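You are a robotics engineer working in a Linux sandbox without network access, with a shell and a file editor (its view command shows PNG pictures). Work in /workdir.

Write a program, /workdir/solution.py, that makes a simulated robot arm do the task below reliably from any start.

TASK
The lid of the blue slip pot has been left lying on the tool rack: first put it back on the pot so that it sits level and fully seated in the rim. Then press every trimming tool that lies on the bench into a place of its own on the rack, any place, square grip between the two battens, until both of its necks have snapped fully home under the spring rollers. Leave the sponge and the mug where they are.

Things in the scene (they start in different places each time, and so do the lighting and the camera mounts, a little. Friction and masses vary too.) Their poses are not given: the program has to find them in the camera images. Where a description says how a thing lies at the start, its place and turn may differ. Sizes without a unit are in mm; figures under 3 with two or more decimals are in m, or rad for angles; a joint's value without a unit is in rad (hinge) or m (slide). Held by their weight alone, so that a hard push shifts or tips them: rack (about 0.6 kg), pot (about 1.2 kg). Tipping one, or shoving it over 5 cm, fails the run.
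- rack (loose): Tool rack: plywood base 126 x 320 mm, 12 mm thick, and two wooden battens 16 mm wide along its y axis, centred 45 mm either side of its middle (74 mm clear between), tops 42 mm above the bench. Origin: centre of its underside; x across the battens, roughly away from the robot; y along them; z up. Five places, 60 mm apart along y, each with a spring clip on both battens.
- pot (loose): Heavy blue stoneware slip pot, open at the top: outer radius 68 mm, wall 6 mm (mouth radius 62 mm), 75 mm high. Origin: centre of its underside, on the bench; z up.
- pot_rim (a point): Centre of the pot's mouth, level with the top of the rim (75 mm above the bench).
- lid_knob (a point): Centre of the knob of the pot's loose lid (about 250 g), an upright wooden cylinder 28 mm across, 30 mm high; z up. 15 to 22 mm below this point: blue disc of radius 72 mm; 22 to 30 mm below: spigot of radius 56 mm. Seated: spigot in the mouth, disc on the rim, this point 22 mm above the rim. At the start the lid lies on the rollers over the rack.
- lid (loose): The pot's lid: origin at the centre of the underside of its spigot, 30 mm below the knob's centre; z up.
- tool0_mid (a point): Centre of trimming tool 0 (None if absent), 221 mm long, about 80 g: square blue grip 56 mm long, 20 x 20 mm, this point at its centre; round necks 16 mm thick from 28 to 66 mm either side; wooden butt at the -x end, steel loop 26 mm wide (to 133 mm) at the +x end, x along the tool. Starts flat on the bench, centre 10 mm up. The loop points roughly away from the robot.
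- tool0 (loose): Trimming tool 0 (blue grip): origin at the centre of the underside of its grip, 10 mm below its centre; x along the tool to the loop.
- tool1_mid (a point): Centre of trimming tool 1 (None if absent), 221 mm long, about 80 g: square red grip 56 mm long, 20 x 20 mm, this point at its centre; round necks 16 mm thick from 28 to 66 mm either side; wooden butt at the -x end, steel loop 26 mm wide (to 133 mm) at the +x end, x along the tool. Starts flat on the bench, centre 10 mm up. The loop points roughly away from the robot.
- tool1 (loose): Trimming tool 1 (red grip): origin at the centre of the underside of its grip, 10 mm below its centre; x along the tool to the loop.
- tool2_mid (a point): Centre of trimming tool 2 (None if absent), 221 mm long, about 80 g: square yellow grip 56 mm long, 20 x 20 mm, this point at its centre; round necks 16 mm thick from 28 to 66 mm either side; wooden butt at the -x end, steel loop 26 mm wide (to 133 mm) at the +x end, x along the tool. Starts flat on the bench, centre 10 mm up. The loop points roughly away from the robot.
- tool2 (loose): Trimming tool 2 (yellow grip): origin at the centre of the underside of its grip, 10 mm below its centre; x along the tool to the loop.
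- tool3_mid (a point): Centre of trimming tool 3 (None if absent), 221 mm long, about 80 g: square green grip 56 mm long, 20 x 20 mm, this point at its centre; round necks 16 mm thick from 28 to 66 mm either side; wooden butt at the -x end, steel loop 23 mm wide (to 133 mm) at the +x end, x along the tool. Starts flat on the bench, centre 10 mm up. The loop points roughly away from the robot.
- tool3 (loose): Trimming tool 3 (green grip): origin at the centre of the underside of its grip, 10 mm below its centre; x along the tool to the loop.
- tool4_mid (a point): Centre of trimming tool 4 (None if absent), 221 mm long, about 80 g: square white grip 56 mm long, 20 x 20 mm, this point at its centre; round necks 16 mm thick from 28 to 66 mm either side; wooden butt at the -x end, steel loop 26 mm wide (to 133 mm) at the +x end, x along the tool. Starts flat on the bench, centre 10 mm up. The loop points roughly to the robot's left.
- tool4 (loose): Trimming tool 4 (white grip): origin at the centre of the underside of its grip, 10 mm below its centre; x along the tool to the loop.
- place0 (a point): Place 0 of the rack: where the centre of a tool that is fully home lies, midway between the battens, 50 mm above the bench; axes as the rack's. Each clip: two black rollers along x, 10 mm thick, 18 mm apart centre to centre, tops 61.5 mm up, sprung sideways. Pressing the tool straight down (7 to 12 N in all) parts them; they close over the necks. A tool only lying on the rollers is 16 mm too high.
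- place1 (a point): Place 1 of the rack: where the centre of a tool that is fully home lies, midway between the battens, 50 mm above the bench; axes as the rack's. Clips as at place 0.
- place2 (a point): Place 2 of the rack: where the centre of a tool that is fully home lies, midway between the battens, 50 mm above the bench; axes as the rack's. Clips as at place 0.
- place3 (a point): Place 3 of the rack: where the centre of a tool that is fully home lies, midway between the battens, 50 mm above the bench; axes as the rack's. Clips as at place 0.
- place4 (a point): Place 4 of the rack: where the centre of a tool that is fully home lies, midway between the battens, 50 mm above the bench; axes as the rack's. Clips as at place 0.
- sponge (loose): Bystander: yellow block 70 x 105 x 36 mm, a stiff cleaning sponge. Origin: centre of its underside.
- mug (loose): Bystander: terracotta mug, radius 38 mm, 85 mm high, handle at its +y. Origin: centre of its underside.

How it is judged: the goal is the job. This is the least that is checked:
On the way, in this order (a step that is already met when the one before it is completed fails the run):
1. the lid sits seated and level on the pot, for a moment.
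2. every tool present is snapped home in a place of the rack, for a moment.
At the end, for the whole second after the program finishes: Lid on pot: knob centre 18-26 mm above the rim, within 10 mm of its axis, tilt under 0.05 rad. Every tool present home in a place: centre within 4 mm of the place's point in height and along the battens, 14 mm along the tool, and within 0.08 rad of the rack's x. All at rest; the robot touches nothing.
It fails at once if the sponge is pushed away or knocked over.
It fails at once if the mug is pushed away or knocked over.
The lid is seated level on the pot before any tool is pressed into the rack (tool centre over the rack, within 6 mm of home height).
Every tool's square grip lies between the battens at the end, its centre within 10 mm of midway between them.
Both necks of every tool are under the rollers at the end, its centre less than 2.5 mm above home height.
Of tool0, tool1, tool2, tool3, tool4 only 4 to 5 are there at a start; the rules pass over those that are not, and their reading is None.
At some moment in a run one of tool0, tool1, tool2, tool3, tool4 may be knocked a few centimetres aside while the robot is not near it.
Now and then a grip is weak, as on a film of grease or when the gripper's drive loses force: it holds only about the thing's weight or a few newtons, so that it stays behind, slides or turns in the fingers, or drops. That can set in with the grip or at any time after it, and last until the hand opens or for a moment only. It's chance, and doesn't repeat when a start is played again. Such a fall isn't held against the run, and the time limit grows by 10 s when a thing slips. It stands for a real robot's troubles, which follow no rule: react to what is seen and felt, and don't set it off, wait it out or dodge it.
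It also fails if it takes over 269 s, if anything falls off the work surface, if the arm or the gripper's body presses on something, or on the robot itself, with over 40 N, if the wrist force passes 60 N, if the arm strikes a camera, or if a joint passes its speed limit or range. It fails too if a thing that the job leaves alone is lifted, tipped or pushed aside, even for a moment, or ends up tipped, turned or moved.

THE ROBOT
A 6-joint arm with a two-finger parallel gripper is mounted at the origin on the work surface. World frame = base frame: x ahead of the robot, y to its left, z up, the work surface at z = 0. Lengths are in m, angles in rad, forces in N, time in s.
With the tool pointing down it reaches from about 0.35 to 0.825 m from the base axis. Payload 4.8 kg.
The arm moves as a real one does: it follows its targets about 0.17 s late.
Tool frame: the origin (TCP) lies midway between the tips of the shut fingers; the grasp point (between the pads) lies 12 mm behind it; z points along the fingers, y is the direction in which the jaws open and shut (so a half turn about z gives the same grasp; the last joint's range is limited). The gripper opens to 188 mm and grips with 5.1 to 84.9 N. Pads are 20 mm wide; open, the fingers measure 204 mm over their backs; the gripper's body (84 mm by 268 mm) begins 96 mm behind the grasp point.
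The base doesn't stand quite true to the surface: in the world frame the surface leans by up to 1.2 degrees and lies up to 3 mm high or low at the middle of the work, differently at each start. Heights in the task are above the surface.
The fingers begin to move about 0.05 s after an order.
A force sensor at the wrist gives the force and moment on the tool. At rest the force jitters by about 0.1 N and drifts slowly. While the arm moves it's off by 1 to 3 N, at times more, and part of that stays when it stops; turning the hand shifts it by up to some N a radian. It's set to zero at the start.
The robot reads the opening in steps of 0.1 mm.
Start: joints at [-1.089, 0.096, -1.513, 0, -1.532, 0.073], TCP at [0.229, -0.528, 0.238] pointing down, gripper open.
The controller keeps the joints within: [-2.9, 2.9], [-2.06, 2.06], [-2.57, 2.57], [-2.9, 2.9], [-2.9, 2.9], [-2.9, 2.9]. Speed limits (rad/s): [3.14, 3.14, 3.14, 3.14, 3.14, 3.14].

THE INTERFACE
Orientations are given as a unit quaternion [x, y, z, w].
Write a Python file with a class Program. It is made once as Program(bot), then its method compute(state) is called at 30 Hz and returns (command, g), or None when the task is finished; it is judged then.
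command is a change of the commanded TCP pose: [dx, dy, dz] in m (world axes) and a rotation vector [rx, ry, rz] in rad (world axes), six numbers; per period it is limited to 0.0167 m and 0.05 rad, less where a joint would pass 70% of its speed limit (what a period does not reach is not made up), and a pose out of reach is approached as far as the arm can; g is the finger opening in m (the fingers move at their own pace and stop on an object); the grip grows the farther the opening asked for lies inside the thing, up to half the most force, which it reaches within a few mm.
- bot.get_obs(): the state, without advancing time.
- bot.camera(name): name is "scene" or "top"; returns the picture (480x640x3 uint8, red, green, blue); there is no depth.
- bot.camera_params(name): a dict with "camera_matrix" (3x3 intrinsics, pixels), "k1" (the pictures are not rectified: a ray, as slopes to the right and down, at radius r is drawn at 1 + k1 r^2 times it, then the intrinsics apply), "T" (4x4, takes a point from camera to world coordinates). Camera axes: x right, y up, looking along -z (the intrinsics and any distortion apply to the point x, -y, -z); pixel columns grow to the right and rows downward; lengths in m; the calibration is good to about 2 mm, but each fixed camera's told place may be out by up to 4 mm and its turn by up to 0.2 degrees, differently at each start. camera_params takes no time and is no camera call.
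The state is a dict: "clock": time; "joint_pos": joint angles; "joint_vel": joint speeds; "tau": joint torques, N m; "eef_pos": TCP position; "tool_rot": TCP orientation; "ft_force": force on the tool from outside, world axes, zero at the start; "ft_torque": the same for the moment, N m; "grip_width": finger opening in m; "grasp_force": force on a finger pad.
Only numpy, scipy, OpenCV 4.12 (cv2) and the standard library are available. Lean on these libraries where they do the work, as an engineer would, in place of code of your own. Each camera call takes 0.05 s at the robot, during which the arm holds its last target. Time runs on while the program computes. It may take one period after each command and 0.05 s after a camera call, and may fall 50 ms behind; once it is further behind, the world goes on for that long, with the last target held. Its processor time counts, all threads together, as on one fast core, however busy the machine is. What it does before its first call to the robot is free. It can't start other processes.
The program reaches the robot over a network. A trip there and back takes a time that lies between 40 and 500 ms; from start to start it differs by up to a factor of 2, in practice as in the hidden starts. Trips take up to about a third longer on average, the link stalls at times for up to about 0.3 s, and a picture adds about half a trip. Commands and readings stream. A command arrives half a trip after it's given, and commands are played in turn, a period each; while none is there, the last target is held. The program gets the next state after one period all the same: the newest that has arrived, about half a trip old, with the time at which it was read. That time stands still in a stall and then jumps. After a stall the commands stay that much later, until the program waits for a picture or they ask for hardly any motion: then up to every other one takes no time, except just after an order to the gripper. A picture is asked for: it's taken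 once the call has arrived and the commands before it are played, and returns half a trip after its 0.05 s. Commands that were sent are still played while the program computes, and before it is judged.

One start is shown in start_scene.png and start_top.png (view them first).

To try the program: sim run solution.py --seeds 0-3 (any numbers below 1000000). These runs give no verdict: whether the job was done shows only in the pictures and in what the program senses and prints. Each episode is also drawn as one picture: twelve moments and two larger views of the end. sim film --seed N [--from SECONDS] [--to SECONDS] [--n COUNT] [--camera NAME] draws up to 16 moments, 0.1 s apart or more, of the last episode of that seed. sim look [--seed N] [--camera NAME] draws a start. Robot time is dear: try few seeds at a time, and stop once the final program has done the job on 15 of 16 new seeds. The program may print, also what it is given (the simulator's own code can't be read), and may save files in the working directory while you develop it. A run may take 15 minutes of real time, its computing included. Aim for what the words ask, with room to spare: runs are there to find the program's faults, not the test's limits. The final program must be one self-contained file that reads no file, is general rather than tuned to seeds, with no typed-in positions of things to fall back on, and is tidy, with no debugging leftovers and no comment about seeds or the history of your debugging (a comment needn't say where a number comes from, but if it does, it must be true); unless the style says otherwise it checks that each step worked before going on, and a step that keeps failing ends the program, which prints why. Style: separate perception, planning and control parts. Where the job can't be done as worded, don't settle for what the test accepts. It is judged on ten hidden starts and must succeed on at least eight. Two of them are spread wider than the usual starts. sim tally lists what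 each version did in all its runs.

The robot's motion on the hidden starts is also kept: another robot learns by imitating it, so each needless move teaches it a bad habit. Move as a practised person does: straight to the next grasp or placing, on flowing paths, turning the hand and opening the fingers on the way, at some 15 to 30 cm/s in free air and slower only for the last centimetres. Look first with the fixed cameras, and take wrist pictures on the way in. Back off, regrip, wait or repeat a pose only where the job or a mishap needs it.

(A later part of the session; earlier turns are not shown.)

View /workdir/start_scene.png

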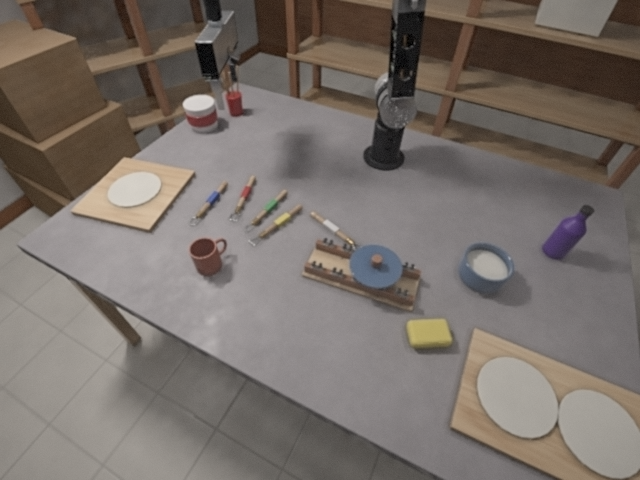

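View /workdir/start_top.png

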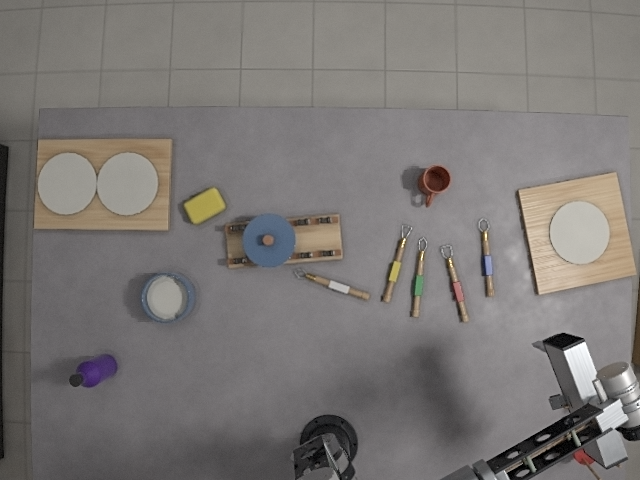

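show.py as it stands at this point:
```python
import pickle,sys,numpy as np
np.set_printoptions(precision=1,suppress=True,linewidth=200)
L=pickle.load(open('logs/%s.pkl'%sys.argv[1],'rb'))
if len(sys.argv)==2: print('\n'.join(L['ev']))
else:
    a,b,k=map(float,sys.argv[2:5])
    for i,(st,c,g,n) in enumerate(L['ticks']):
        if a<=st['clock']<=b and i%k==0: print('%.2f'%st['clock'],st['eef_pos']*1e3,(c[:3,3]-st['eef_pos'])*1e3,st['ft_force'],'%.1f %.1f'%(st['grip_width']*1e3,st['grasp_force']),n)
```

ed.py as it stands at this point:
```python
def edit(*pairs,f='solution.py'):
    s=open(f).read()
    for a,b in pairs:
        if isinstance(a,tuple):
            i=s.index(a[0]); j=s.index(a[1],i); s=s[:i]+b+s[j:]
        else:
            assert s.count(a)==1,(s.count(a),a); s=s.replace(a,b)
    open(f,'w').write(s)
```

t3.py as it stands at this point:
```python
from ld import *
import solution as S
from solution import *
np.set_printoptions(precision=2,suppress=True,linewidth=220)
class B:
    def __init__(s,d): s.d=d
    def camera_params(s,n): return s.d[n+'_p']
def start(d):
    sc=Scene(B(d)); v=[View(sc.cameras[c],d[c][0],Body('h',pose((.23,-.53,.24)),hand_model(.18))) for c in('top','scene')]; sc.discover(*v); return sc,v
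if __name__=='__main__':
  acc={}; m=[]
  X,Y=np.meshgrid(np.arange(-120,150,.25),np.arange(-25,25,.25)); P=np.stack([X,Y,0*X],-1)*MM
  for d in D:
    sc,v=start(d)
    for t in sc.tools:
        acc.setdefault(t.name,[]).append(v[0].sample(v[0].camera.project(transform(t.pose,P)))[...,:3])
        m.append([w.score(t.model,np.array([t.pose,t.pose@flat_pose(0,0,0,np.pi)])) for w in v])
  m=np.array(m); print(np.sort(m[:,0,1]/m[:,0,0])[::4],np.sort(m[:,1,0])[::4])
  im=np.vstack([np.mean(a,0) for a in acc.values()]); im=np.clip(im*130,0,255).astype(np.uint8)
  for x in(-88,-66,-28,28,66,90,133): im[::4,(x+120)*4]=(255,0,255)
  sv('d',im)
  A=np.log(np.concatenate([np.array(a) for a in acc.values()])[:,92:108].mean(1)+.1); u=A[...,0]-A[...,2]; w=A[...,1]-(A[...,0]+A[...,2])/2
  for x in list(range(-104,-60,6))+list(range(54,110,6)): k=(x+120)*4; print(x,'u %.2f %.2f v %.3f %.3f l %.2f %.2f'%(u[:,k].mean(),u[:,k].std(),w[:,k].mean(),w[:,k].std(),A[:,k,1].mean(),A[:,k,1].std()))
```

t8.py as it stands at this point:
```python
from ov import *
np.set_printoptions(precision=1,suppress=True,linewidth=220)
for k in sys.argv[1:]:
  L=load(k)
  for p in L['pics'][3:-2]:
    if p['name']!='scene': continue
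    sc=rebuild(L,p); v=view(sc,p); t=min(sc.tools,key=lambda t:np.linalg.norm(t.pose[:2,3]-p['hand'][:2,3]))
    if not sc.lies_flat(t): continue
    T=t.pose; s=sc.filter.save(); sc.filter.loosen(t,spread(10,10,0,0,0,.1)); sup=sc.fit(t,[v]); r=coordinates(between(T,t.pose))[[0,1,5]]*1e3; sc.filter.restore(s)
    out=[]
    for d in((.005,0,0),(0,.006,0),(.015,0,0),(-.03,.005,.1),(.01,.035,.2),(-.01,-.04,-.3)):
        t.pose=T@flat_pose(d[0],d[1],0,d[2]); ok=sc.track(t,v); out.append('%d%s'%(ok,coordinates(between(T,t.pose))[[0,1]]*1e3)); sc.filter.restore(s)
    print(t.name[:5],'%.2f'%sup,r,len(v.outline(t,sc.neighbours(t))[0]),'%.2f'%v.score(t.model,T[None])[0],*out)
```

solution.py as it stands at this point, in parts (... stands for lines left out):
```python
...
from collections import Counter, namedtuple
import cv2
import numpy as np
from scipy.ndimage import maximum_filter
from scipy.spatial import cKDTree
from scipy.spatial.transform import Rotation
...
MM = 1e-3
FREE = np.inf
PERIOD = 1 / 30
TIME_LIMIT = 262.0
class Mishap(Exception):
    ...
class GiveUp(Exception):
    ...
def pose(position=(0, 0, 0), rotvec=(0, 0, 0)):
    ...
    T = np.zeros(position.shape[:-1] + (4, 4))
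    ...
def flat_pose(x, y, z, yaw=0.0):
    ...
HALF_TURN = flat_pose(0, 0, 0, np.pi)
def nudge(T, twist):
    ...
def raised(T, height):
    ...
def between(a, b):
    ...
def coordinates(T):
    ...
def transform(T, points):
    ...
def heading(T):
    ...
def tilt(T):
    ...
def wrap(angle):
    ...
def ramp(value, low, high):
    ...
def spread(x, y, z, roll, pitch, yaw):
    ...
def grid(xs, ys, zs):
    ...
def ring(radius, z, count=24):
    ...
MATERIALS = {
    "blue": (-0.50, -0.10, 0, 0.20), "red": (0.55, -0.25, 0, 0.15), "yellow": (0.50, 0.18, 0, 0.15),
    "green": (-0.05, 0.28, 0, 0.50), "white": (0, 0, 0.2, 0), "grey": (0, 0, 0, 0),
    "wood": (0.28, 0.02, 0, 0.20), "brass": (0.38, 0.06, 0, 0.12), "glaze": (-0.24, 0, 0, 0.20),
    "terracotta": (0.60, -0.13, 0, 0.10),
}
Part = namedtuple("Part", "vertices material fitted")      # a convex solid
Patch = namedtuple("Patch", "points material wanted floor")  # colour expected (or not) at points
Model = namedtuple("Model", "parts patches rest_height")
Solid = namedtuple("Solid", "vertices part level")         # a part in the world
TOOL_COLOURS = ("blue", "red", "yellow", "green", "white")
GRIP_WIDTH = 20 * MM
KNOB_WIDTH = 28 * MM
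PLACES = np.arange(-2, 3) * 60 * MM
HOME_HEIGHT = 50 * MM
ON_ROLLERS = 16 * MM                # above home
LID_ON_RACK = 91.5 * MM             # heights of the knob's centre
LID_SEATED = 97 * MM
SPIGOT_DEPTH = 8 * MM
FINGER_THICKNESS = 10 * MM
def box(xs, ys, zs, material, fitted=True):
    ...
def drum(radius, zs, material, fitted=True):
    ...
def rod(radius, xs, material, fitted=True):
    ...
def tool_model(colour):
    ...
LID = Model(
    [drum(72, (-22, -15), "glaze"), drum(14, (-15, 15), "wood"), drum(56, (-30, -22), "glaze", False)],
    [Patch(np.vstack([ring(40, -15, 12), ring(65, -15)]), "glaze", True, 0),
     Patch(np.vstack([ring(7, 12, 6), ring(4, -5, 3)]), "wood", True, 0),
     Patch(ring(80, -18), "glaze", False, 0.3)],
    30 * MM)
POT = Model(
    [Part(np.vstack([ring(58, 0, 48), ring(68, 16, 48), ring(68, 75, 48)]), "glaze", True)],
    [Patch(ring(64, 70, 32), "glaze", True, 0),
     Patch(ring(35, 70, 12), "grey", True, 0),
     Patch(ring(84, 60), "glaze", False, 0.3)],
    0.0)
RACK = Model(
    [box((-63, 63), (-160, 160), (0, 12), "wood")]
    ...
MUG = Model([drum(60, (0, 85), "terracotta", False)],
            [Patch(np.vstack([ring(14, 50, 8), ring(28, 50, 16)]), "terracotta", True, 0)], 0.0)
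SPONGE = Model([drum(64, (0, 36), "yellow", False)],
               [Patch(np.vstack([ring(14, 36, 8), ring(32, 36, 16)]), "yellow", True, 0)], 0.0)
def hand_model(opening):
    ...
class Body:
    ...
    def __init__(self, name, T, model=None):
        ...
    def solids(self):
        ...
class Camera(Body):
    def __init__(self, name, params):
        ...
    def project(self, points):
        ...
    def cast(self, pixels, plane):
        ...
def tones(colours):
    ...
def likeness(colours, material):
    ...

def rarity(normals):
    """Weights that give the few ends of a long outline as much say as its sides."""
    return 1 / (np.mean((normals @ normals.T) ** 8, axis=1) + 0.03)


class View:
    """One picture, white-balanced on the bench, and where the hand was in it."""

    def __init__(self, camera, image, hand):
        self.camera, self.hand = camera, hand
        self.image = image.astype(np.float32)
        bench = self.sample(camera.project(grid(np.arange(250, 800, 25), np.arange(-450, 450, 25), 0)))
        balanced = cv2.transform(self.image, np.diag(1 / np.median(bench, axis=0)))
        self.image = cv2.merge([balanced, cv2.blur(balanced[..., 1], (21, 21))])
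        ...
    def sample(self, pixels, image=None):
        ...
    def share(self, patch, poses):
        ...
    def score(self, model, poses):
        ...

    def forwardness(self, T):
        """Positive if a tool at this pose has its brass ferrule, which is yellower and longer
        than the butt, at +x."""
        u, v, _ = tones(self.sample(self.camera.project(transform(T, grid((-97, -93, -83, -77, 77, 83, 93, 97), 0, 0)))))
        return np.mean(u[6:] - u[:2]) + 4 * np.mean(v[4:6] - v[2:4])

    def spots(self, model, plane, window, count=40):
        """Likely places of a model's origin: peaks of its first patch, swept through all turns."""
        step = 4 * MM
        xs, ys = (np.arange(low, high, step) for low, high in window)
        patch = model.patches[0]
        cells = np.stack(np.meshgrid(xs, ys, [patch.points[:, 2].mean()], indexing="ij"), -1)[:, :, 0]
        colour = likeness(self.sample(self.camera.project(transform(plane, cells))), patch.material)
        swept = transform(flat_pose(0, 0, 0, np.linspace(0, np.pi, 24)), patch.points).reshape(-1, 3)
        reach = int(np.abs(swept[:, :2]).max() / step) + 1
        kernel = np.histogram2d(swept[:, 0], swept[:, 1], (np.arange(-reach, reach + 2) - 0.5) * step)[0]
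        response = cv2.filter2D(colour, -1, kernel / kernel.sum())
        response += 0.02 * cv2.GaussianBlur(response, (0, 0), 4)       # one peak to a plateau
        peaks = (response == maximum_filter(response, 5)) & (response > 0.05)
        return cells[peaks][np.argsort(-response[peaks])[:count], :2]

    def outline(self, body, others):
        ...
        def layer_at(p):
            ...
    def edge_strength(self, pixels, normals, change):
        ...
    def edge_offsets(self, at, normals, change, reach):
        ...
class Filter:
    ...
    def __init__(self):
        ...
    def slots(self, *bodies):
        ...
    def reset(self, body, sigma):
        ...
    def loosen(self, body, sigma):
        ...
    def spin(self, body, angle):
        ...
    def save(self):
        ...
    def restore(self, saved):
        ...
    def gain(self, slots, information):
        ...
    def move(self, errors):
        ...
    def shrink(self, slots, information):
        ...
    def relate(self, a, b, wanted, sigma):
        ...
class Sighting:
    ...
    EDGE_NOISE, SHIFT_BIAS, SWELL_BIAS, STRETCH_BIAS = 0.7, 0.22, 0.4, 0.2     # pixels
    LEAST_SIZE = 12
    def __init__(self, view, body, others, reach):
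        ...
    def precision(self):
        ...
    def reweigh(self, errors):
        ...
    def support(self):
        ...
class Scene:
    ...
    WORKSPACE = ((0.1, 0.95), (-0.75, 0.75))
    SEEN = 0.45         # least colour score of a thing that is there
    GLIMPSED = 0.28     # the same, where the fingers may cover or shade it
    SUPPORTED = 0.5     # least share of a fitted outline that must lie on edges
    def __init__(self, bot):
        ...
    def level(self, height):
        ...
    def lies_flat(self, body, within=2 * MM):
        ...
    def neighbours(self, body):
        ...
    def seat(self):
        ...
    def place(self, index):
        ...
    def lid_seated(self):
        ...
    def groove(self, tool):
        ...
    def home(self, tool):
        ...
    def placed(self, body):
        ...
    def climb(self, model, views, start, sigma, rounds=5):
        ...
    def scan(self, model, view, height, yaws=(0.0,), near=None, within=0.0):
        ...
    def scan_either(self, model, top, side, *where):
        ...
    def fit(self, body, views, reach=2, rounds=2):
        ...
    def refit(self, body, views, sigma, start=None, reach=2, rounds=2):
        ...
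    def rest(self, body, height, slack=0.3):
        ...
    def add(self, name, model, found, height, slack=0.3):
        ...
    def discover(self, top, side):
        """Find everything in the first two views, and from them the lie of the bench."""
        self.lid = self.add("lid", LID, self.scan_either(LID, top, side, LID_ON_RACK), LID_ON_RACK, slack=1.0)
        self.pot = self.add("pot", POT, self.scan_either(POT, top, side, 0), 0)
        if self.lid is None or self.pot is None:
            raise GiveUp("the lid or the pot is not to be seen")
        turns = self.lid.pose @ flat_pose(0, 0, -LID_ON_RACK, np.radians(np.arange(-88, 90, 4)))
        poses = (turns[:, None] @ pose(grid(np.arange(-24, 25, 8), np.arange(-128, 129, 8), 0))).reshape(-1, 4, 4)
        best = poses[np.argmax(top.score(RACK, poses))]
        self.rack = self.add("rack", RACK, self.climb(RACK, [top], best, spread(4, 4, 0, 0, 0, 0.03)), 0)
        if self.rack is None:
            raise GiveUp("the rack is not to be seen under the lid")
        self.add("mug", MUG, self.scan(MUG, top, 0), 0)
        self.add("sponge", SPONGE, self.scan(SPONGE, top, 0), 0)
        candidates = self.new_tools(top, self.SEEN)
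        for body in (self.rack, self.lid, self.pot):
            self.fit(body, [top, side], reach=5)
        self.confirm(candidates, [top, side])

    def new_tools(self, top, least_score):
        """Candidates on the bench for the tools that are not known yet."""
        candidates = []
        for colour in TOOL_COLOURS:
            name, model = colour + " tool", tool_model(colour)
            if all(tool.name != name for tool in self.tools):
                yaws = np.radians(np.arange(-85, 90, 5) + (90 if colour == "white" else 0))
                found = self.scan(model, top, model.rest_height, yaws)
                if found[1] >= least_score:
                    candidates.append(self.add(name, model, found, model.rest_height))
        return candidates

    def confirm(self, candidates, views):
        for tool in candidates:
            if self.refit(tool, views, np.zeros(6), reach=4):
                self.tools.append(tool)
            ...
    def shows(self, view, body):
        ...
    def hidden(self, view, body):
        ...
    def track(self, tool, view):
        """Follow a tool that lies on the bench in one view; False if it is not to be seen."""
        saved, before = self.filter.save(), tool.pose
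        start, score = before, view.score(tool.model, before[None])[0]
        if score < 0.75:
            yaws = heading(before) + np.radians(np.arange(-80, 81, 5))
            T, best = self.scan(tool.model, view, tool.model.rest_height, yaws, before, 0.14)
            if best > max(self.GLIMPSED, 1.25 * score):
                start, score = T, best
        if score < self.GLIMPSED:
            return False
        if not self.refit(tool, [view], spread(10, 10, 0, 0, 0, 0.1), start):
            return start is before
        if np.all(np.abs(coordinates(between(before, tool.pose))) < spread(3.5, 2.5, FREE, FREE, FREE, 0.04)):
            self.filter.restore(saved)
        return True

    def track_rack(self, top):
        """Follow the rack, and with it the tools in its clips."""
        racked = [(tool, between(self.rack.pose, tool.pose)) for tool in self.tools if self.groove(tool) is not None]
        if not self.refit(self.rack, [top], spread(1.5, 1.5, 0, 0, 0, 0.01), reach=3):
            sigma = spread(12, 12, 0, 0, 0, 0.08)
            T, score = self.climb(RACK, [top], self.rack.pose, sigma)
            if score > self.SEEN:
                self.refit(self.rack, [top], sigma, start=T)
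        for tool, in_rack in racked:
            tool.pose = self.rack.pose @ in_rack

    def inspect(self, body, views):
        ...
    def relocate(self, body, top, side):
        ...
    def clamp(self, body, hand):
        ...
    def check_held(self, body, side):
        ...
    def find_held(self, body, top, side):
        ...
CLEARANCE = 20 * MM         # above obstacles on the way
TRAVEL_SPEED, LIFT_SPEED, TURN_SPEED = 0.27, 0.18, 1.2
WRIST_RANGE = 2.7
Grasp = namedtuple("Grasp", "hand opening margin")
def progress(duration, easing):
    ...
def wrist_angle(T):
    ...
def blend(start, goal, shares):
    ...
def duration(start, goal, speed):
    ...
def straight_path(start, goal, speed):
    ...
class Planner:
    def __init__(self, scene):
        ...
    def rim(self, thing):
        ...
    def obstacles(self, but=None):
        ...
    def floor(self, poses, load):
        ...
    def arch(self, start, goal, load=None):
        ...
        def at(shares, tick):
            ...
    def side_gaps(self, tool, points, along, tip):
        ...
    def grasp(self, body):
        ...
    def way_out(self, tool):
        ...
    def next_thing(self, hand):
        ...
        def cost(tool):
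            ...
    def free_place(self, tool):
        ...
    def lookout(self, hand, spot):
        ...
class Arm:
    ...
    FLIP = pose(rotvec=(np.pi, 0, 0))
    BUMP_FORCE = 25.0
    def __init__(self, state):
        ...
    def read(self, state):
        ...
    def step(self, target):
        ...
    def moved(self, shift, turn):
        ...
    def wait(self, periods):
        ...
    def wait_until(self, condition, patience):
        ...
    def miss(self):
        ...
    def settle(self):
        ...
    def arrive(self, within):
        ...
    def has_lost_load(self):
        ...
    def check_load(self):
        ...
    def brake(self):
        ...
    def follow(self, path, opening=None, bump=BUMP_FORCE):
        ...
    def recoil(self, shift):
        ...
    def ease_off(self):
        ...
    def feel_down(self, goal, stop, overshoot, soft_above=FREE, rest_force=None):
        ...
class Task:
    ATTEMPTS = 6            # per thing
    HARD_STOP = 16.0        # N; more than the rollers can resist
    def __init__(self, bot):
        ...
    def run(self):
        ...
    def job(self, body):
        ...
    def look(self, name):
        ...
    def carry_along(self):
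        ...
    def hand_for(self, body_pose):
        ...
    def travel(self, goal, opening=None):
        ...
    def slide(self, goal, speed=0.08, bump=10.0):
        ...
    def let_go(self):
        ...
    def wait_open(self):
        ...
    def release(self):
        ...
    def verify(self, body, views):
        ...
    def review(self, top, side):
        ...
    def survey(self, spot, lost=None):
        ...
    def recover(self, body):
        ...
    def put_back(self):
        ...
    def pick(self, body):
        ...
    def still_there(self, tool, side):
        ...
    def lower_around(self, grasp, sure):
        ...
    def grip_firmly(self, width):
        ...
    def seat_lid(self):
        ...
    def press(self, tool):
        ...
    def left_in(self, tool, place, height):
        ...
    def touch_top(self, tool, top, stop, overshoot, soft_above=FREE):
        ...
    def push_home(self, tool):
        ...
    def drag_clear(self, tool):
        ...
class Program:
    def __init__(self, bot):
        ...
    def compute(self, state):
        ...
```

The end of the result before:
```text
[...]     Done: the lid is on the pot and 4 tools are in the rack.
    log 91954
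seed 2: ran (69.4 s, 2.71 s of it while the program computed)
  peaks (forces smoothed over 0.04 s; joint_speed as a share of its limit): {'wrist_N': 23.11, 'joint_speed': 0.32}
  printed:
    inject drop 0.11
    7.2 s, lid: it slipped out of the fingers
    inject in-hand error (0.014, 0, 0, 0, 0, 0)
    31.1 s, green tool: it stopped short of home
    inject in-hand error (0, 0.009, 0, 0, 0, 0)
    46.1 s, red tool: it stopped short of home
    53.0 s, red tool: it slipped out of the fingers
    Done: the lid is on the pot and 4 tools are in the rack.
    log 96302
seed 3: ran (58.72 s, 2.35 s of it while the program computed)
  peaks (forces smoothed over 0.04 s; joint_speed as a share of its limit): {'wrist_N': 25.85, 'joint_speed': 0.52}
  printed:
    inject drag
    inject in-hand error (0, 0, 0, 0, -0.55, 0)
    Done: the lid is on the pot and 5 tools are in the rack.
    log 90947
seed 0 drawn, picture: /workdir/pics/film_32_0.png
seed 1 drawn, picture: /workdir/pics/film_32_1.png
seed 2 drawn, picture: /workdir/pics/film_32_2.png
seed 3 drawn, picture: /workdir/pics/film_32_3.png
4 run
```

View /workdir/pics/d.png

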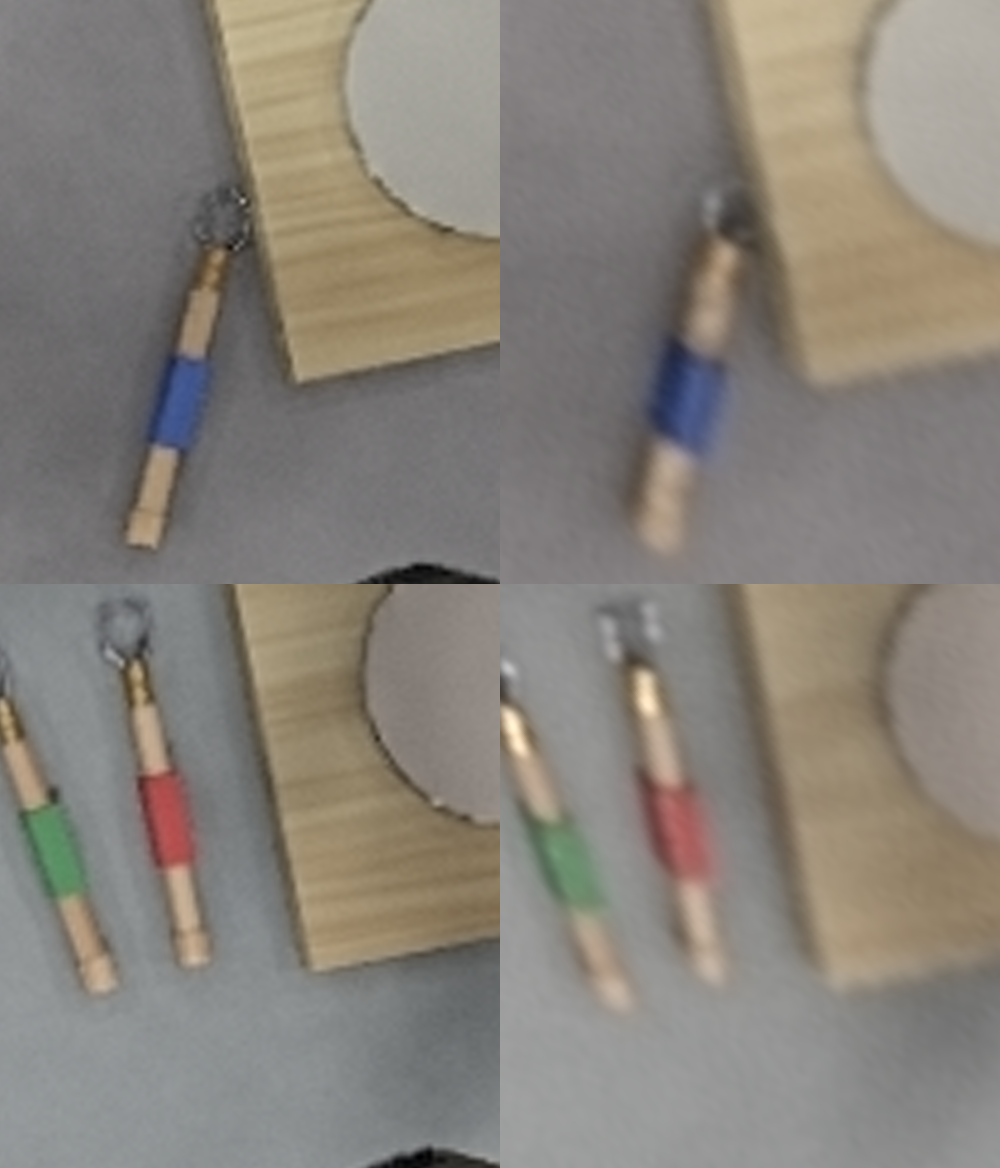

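```bash
cd /workdir; for k in 06117 91954 96302 90947; do python3 show.py $k | grep 'feel\|reloc\|False' | cut -c1-125; echo; done; python3 - <<'E'
from ed import edit
edit(
(('''        saved, before = self.filter.save(), tool.pose
        start, score''','''    def track_rack('''),'''        saved, before = self.filter.save(), tool.pose
        slide = spread(10, 10, 0, 0, 0, 0.1)
        self.filter.loosen(tool, slide)
        support = self.fit(tool, [view])
        stayed = np.all(np.abs(coordinates(between(before, tool.pose))) < spread(3.5, 2.5, FREE, FREE, FREE, 0.05))
        self.filter.restore(saved)
        score = view.score(tool.model, before[None])[0]
        if stayed and support > (0.68 if score < self.SEEN else self.SUPPORTED):
            return True
        yaws = heading(before) + np.radians(np.arange(-80, 81, 5))
        T, best = self.scan(tool.model, view, tool.model.rest_height, yaws, before, 0.14)
        if best > max(self.GLIMPSED, 1.25 * score):
            return self.refit(tool, [view], slide, start=T)
        return score > self.GLIMPSED and (stayed or self.refit(tool, [view], slide) or True)

'''),
('''        return score > self.GLIMPSED and (stayed or self.refit(tool, [view], slide) or True)
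''','''        if score > self.GLIMPSED and not stayed:
            self.refit(tool, [view], slide)
        return score > self.GLIMPSED
'''),
(('''    def spots(self''','''        swept = transform(flat'''),'''    def chart(self, material, plane, window, height):
        """A grid of cells at a height over a plane, and how much each looks like a material."""
        xs, ys = (np.arange(low, high, self.CELL) for low, high in window)
        cells = np.stack(np.meshgrid(xs, ys, [height], indexing="ij"), -1)[:, :, 0]
        return cells, likeness(self.sample(self.camera.project(transform(plane, cells))), material)

    def spots(self, model, plane, window, count=40):
        """Likely places of a model's origin: peaks of its first patch, swept through all turns."""
        patch, step = model.patches[0], self.CELL
        cells, colour = self.chart(patch.material, plane, window, patch.points[:, 2].mean())
'''),
('''and where the hand was in it."""
''','''and where the hand was in it."""
    CELL = 4 * MM
'''),
('''        self.confirm(candidates, [top, side])

''','''        self.confirm(candidates, [top, side])
        self.add_boards(top)

    def add_boards(self, top, thickness=18 * MM):
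        """Broad pieces of wood on the bench, other than the rack, are kept clear of."""
        cells, wood = top.chart("wood", self.level(0), self.WORKSPACE, thickness)
        mask = (wood > 0.6).astype(np.uint8)
        mask = cv2.morphologyEx(mask, cv2.MORPH_OPEN, cv2.getStructuringElement(cv2.MORPH_ELLIPSE, (9, 9)))
        for contour in cv2.findContours(mask, cv2.RETR_EXTERNAL, cv2.CHAIN_APPROX_SIMPLE)[0]:
            columns, rows = cv2.convexHull(contour)[:, 0].T
            corners = cells[rows, columns]
            centre = corners.mean(0) * (1, 1, 0)
            T = self.level(0) @ pose(centre)
            if np.linalg.norm(T[:3, 3] - self.rack.pose[:3, 3]) > 0.22:
                slab = Part(np.vstack([corners - centre, (corners - centre) * (1, 1, 0)]), "wood", False)
                self.things.append(Body("board", T, Model([slab], [], 0.0)))

'''),
)
E
cat > t10.py <<'E'
from t3 import *
ims=[]
for d in D:
    sc,v=start(d); im=d['top'][0].copy(); P=Planner(sc)
    for u in v[0].camera.project(P.obstacles()): cv2.circle(im,tuple(np.rint(u).astype(int)),0,(0,255,0),-1)
    ims.append(im[100:400]); print([t.name[0] for t in sc.tools],[round(P.grasp(t).margin*1e3,1) for t in sc.tools])
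sv('d',np.vstack([np.hstack(ims[i:i+3]) for i in range(0,12,3)]))
E
python3 t10.py; sed -i "s/for d in((.005,0,0),/for d in((0,0,0),(.022,0,0),/; s/    if not sc.lies_flat(t): continue/    if not sc.lies_flat(t) or p['hand'][2,3]>.06: continue/; s/(.015,0,0),//" t8.py; python3 t8.py 06117 91954 96302 90947 56614 53349 21021 51515
```

View /workdir/pics/d.png

```text
8.68 relocate lid ['top', 'scene'] -> True [  12.5  -37.5  -78.2    2.9  463.2 1318.6] (114 ms)
16.35 feel -> 0.4 F [-0.8 -0.8  1.2] off [ 0.8  0.3  0.4  0.9 -2.4  0. ]
19.05 track white tool ['scene'] -> False [ 0.  0.  0.  0.  0. -0.] (31 ms)
21.08 feel -> None F [-0.5 -1.4  0.1] off [ 0.3 -0.5  3.   0.9 -1.9  0.1]
25.77 feel -> -0.4 F [-4.   2.2 17.1] off [-0.3  0.3 -0.4 -0.1  1.3  0.1]
33.77 feel -> -4.9 F [-6.9  0.8 15.9] off [ 7.9  1.4 -4.9  0.3 -4.  11.6]
40.88 feel -> -1.6 F [-3.3  3.5 16.3] off [-0.4  0.5 -1.6  0.6  1.6  0.5]
48.44 feel -> -2.1 F [-4.8  3.4 17.5] off [ 0.   0.7 -2.1  1.1  0.2  0.6]

9.93 feel -> 1.0 F [-1.4  0.6  0.3] off [ 0.9 -0.6  1.  -0.3 -1.2 -0.9]
12.56 track white tool ['scene'] -> False [0. 0. 0. 0. 0. 0.] (37 ms)
15.03 relocate white tool ['top', 'scene'] -> True [-0.  -0.2 -0.2  0.1  0.  -2. ] (119 ms)
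17.98 feel -> 3.3 F [0.2 1.5 3.4] off [ 0.7 -1.2  3.3 -2.1  0.2  0.2]
20.87 relocate red tool ['top', 'scene'] -> True [ -0.  -19.6   0.    0.1  -0.1   7.3] (99 ms)
27.18 feel -> -1.1 F [-2.1  1.3 14.2] off [-0.2 -0.  -1.1  0.1  0.6  0.6]
29.54 track white tool ['scene'] -> False [ 0. -0.  0.  0.  0. -0.] (36 ms)
31.97 relocate white tool ['top', 'scene'] -> True [ 0.1  0.2 -0.1 -0.1 -0.1  0.9] (99 ms)
33.93 track white tool ['scene'] -> False [-0.  0.  0.  0.  0.  0.] (31 ms)
36.63 feel -> None F [-0.8  1.4 -1.3] off [-0.8 -0.6  2.7 -2.   0.   1.7]
40.90 feel -> -1.1 F [-2.6  2.2 15.5] off [-0.2 -0.4 -1.1 -2.6  2.7  4.3]
47.97 relocate blue tool ['top', 'scene'] -> True [ -5.5  -0.6   1.3   0.  199.8  -7.4] (103 ms)
54.83 feel -> -1.7 F [-2.3  3.1 14.7] off [ 0.6  0.4 -1.7  0.7 -1.1 -0.1]
58.62 feel -> None F [ 0.2  0.7 -1.2] off [ 0.7  0.3  2.8  0.1 -2.2 -0.5]
61.97 feel -> -0.4 F [-3.5  2.5 15. ] off [ 0.8  0.2 -0.4 -0.7 -1.6  0.9]

9.83 relocate lid ['top', 'scene'] -> True [  40.6 -140.8  -95.5   -6.1   -1.1    4.9] (126 ms)
15.79 feel -> 0.4 F [-0.5  0.1  1.8] off [ 0.5  0.5  0.4  0.9 -1.9  0.6]
24.64 feel -> -1.2 F [-5.3 -1.1 15.6] off [-0.1 -0.2 -1.2 -1.   1.4  1.5]
30.54 feel -> 19.6 F [-3.5  0.7 16.2] off [ 1.6  0.1 19.6  0.4 -3.4 -1.5]
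33.33 relocate green tool ['top', 'scene'] -> True [-14.1   0.5   0.3  -0.9  61.4 -12.3] (63 ms)
37.04 feel -> None F [0.2 0.2 0.3] off [-0.4 -0.7  2.6 -0.7  1.  -0.1]
39.84 feel -> -0.6 F [-3.7  0.3 16.2] off [-1.1 -0.1 -0.6 -2.   3.9  1.6]
45.80 feel -> 18.3 F [-2.2  0.  16.4] off [ 0.  -0.3 18.3 -1.6  0.7 -0. ]
48.39 relocate red tool ['top', 'scene'] -> True [ 0.6 -8.6  1.3 -2.9 -1.3 -8.7] (95 ms)
52.13 feel -> None F [0.7 0.  0.3] off [ 0.3 -0.3  2.8 -0.3 -1.1 -0.1]
55.21 relocate red tool ['top', 'scene'] -> True [ -0.    9.2  -3.7   3.3 -13.1   8.9] (126 ms)
58.87 feel -> 1.3 F [-1.6  1.4 16.3] off [-0.4 -0.   1.3 -0.4  1.7 -0.2]
65.53 feel -> -1.2 F [-3.2  1.7 15.6] off [-1.   0.1 -1.2 -1.   3.4  1.3]

9.77 feel -> 1.6 F [-0.1  0.6  1.3] off [ 0.7  0.3  1.6 -0.3 -0.4  1.4]
18.32 feel -> -0.3 F [-2.9  0.  16.5] off [ 0.3  0.1 -0.3 -1.9  2.8  1.8]
22.70 feel -> -0.9 F [-0.1  0.2  3.9] off [ 0.5 -0.2 -0.9  0.1  0.   0.7]
25.79 relocate blue tool ['top', 'scene'] -> True [-3.7 19.6 -0.2 -0.1 -0.4 -1.6] (103 ms)
32.56 feel -> -0.1 F [-3.8  3.6 15.3] off [-1.3  0.1 -0.1  0.3  5.1 -0.8]
40.18 feel -> -6.0 F [ 6.8  2.5 20.8] off [-10.1   0.1  -6.    0.2   0.3  -0.7]
47.48 feel -> -0.2 F [-4.2  3.9 17.1] off [-1.2  0.2 -0.2  0.9  4.8 -1.1]
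54.92 feel -> -0.4 F [-5.9  4.  15.9] off [-0.7 -0.1 -0.4  0.4  3.  -0.3]

['b', 'y', 'g', 'w'] [np.float64(12.0), np.float64(11.6), np.float64(12.0), np.float64(12.0)]
['b', 'r', 'g', 'w'] [np.float64(12.0), np.float64(12.0), np.float64(12.0), np.float64(12.0)]
['b', 'r', 'y', 'g'] [np.float64(12.0), np.float64(12.0), np.float64(12.0), np.float64(12.0)]
['b', 'r', 'y', 'g'] [np.float64(12.0), np.float64(12.0), np.float64(12.0), np.float64(12.0)]
['b', 'r', 'y', 'g'] [np.float64(12.0), np.float64(12.0), np.float64(12.0), np.float64(12.0)]
['b', 'r', 'y', 'g', 'w'] [np.float64(12.0), np.float64(12.0), np.float64(12.0), np.float64(12.0), np.float64(12.0)]
['b', 'r', 'y', 'g', 'w'] [np.float64(12.0), np.float64(12.0), np.float64(12.0), np.float64(12.0), np.float64(12.0)]
['b', 'r', 'y', 'g'] [np.float64(12.0), np.float64(12.0), np.float64(12.0), np.float64(12.0)]
['b', 'r', 'y', 'g'] [np.float64(12.0), np.float64(12.0), np.float64(12.0), np.float64(12.0)]
['b', 'r', 'y', 'g', 'w'] [np.float64(12.0), np.float64(12.0), np.float64(12.0), np.float64(12.0), np.float64(12.0)]
['b', 'r', 'g', 'w'] [np.float64(8.6), np.float64(12.0), np.float64(12.0), np.float64(12.0)]
['b', 'r', 'y', 'w'] [np.float64(12.0), np.float64(12.0), np.float64(12.0), np.float64(12.0)]
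white 0.73 [ 0.6  0.3 15. ] 58 0.39 1[0. 0.] 0[22.  0.] 0[0. 6.] 0[-30.   5.] 0[10. 35.] 0[-10. -40.]
blue  0.89 [-0.2 -0.5  8.2] 79 0.32 1[-0.  0.] 1[-0.3 -0.4] 1[-0.3 -0.4] 1[-0.4 -0.4] 1[-0.1 -0.5] 1[-0.4 -0.4]
green 0.75 [-0.2  0.1 -3.5] 64 0.53 1[-0.  0.] 1[0.2 0.3] 1[0.2 0.2] 1[-0.2  0.3] 1[0.1 0.2] 1[0.2 0.3]
yello 0.84 [  2.6   0.5 -11.9] 56 0.54 1[-0. -0.] 1[2.5 0.6] 1[3.2 0.6] 1[2.7 0.6] 1[2.  0.6] 1[2.5 0.5]
white 0.84 [ 0.1 -0.9 35.9] 63 0.39 1[0. 0.] 0[22.  0.] 0[0. 6.] 0[-30.   5.] 0[10. 35.] 0[-10. -40.]
red t 0.87 [-0.1 -0.2  5.9] 69 0.60 1[0. 0.] 1[-0.  -0.1] 1[-0.6  0. ] 1[-0.1 -0.1] 1[-0.3  0. ] 1[-0.1 -0.1]
white 0.75 [ 0.2 -0.7 38.4] 62 0.42 1[ 0. -0.] 0[22. -0.] 0[0. 6.] 0[-30.   5.] 0[10. 35.] 0[-10. -40.]
white 0.88 [-0.2 -0.6 30.3] 62 0.40 1[-0.  0.] 0[22.  0.] 0[0. 6.] 0[-30.   5.] 0[10. 35.] 0[-10. -40.]
blue  0.82 [ 0.3 -0.3  4.9] 83 0.65 1[0. 0.] 1[ 0.  -0.3] 1[ 0.3 -0.2] 1[-0.  -0.3] 1[ 0.1 -0.2] 1[ 0.3 -0.2]
blue  0.90 [ 0.3 -0.4  8.1] 85 0.62 1[0. 0.] 1[-0.  -0.3] 1[ 0.  -0.2] 1[ 0.2 -0.2] 1[ 0.2 -0.2] 1[ 0.3 -0.3]
green 0.70 [ 1.5 -0.7  8.3] 51 0.37 1[0. 0.] 1[ 1.3 -0.1] 1[ 1.3 -0.4] 1[ 1.3 -0.5] 1[ 1.4 -0. ] 1[1.3 0.1]
yello 0.96 [4.  0.7 0.3] 59 0.84 1[4.  0.7] 1[4.  0.8] 1[4.4 0.9] 1[3.7 0.9] 1[4.  0.9] 1[3.3 0.8]
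green 0.83 [-0.4  0.7 -3.8] 60 0.52 1[-0. -0.] 1[-0.5  0.9] 1[-0.2  0.8] 1[-0.6  0.7] 1[-0.2  0.7] 1[-0.7  0.9]
red t 0.86 [1.  0.3 0.9] 61 0.58 1[-0.  0.] 1[-0.7  0.3] 1[-0.1  0.3] 1[-1.1  0.3] 1[-1.   0.3] 1[-0.8  0.3]
blue  0.86 [-0.7 -0.4  5.3] 75 0.67 1[0. 0.] 1[-0.8 -0.4] 1[-0.5 -0.1] 1[-0.5 -0.2] 1[-0.5 -0.3] 1[-0.8 -0.2]
white 0.90 [  0.9   2.  -14.6] 55 0.33 1[-0.  0.] 1[1.4 1.3] 1[1.4 1.4] 1[1.4 1.3] 1[0.9 1.3] 1[1.3 1.3]
blue  0.93 [ 2.1  0.4 -3.7] 49 0.41 1[-0.  0.] 1[1.8 1.1] 1[2.5 0.2] 1[2.3 0.3] 1[2.3 0.2] 1[2.5 0.2]
yello 0.83 [ 0.2 -0.4  4.9] 55 0.42 1[0. 0.] 1[0.2 0.2] 1[ 0.4 -0. ] 1[-0.   0.2] 1[-0.1  0.4] 1[ 0.  -0.2]
green 0.82 [-0.4 -0.1  0. ] 65 0.63 1[0. 0.] 1[-0.3  0. ] 1[ 0.3 -0.2] 1[-0.4  0.1] 1[-0.5  0. ] 1[-0.4 -0.1]
red t 0.85 [-0.1 -0.3  3.2] 65 0.63 1[ 0. -0.] 1[-0.8 -0.1] 1[-0.3 -0. ] 1[-0.6 -0.1] 1[-0.7 -0.1] 1[-0.5 -0.1]
blue  0.72 [  0.2   2.2 -33.1] 54 0.29 1[0. 0.] 1[0.3 0.8] 1[1. 1.] 1[ 0.5 -1.2] 1[1.1 0.3] 1[-0.1 -0.4]
yello 0.59 [  1.1   1.8 -48.1] 59 0.44 1[-0. -0.] 1[0.7 2.2] 1[-0.  6.] 1[-2.3  2.3] 1[-0.4  2. ] 1[0.8 2.2]
red t 0.84 [-1.8  2.2 26.4] 20 0.34 1[0. 0.] 1[22.  0.] 1[-1.3  2.3] 1[-1.1  2. ] 1[-0.6  2.3] 1[-1.1  2.4]
green 0.62 [  0.2   1.2 -28.9] 59 0.51 1[-0.  0.] 1[-1.5  1.5] 1[0.2 1.5] 1[-0.3  1.2] 1[-2.5  1.5] 1[-2.6  1.7]
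white 0.77 [0.2 1.1 4.3] 61 0.66 1[0. 0.] 1[0.3 0.9] 1[-0.2  1.3] 1[0.5 1. ] 1[-0.2  1.3] 1[-0.1  1. ]
red t 0.74 [1.4 0.1 9.9] 48 0.43 1[0. 0.] 1[0.2 0.2] 1[ 1.4 -0.1] 1[0.2 0. ] 1[0.2 0.1] 1[ 0.4 -0.1]
red t 0.81 [  0.7   0.5 -11.1] 44 0.40 1[0. 0.] 1[0.5 0.7] 1[-0.3  0.9] 1[0.3 0.8] 1[0.8 0.7] 1[0.  0.7]
blue  0.92 [ -1.4   0.7 -13.2] 40 0.36 1[-0. -0.] 1[-1.6  1.1] 1[-1.5  1.1] 1[-1.5  1.1] 1[-1.4  1.3] 1[-1.5  1. ]
green 0.81 [-1.3 -0.7 -2.5] 72 0.71 1[-0. -0.] 1[-1.7 -0.6] 1[-1.5 -0.5] 1[-1.  -0.8] 1[-1.4 -0.5] 1[-1.4 -0.5]
yello 0.59 [ -0.4   1.1 -31.1] 59 0.41 1[-0. -0.] 1[-2.2 -1.5] 1[-2.9 -3.1] 1[-2.6 -1.9] 1[-2.1 -2.8] 1[-2.4 -2.9]
blue  0.66 [ -1.    0.8 -34.4] 60 0.37 1[ 0. -0.] 1[-0.  1.] 1[-1.   0.9] 1[-1.4 -0.7] 1[-0.4  0.8] 1[-0.4  0.7]
blue  0.66 [-3.8  0.5 -5.4] 72 0.45 1[-4.3  0.7] 1[-4.2  0.6] 1[-3.7  0.8] 1[-4.   0.8] 1[-4.3  0.6] 1[-4.5  0.7]
green 0.79 [ 1.  -1.3 26.9] 70 0.50 1[ 0. -0.] 1[ 1.7 -0.9] 1[ 2.4 -0.5] 1[ 2.4 -0.4] 1[ 1.2 -1.7] 1[ 2.2 -0.3]
red t 0.61 [-2.3 -1.4 -6.3] 66 0.47 1[-0.  0.] 1[-2.1 -1.4] 1[-2.  -1.2] 1[-2.  -1.5] 1[-2.4 -1.2] 1[-2.7 -1.5]
white 0.81 [-0.6 -0.8 17.9] 57 0.37 1[-0. -0.] 1[22.  0.] 1[-0.8 -0.4] 1[-0.9  0.5] 1[-0.7 -0.1] 1[-0.7 -0.4]
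red t 0.83 [ 1.  -0.9 11. ] 57 0.48 1[-0.  0.] 1[ 1.2 -1.2] 1[ 1.3 -0.7] 1[ 1.6 -1.3] 1[ 1.5 -1.3] 1[ 1.3 -1.3]
red t 0.71 [ 1.2 -1.2 13.5] 57 0.47 1[0. 0.] 1[ 2.2 -0.9] 1[ 1.2 -0.7] 1[ 2.  -0.8] 1[ 2.3 -0.8] 1[ 2.4 -1. ]
blue  0.79 [ 0.4 -1.  28.8] 54 0.40 1[-0.  0.] 1[-0.  -0.7] 1[ 0.1 -0.8] 1[ 0.  -0.7] 1[ 0.2 -0.6] 1[ 0.1 -0.7]
yello 0.77 [ 1.6 -0.3  5.3] 54 0.59 1[-0.  0.] 1[ 0.5 -0.5] 1[ 0.9 -0.4] 1[ 0.5 -0.4] 1[ 0.6 -0.4] 1[ 0.4 -0.6]
```

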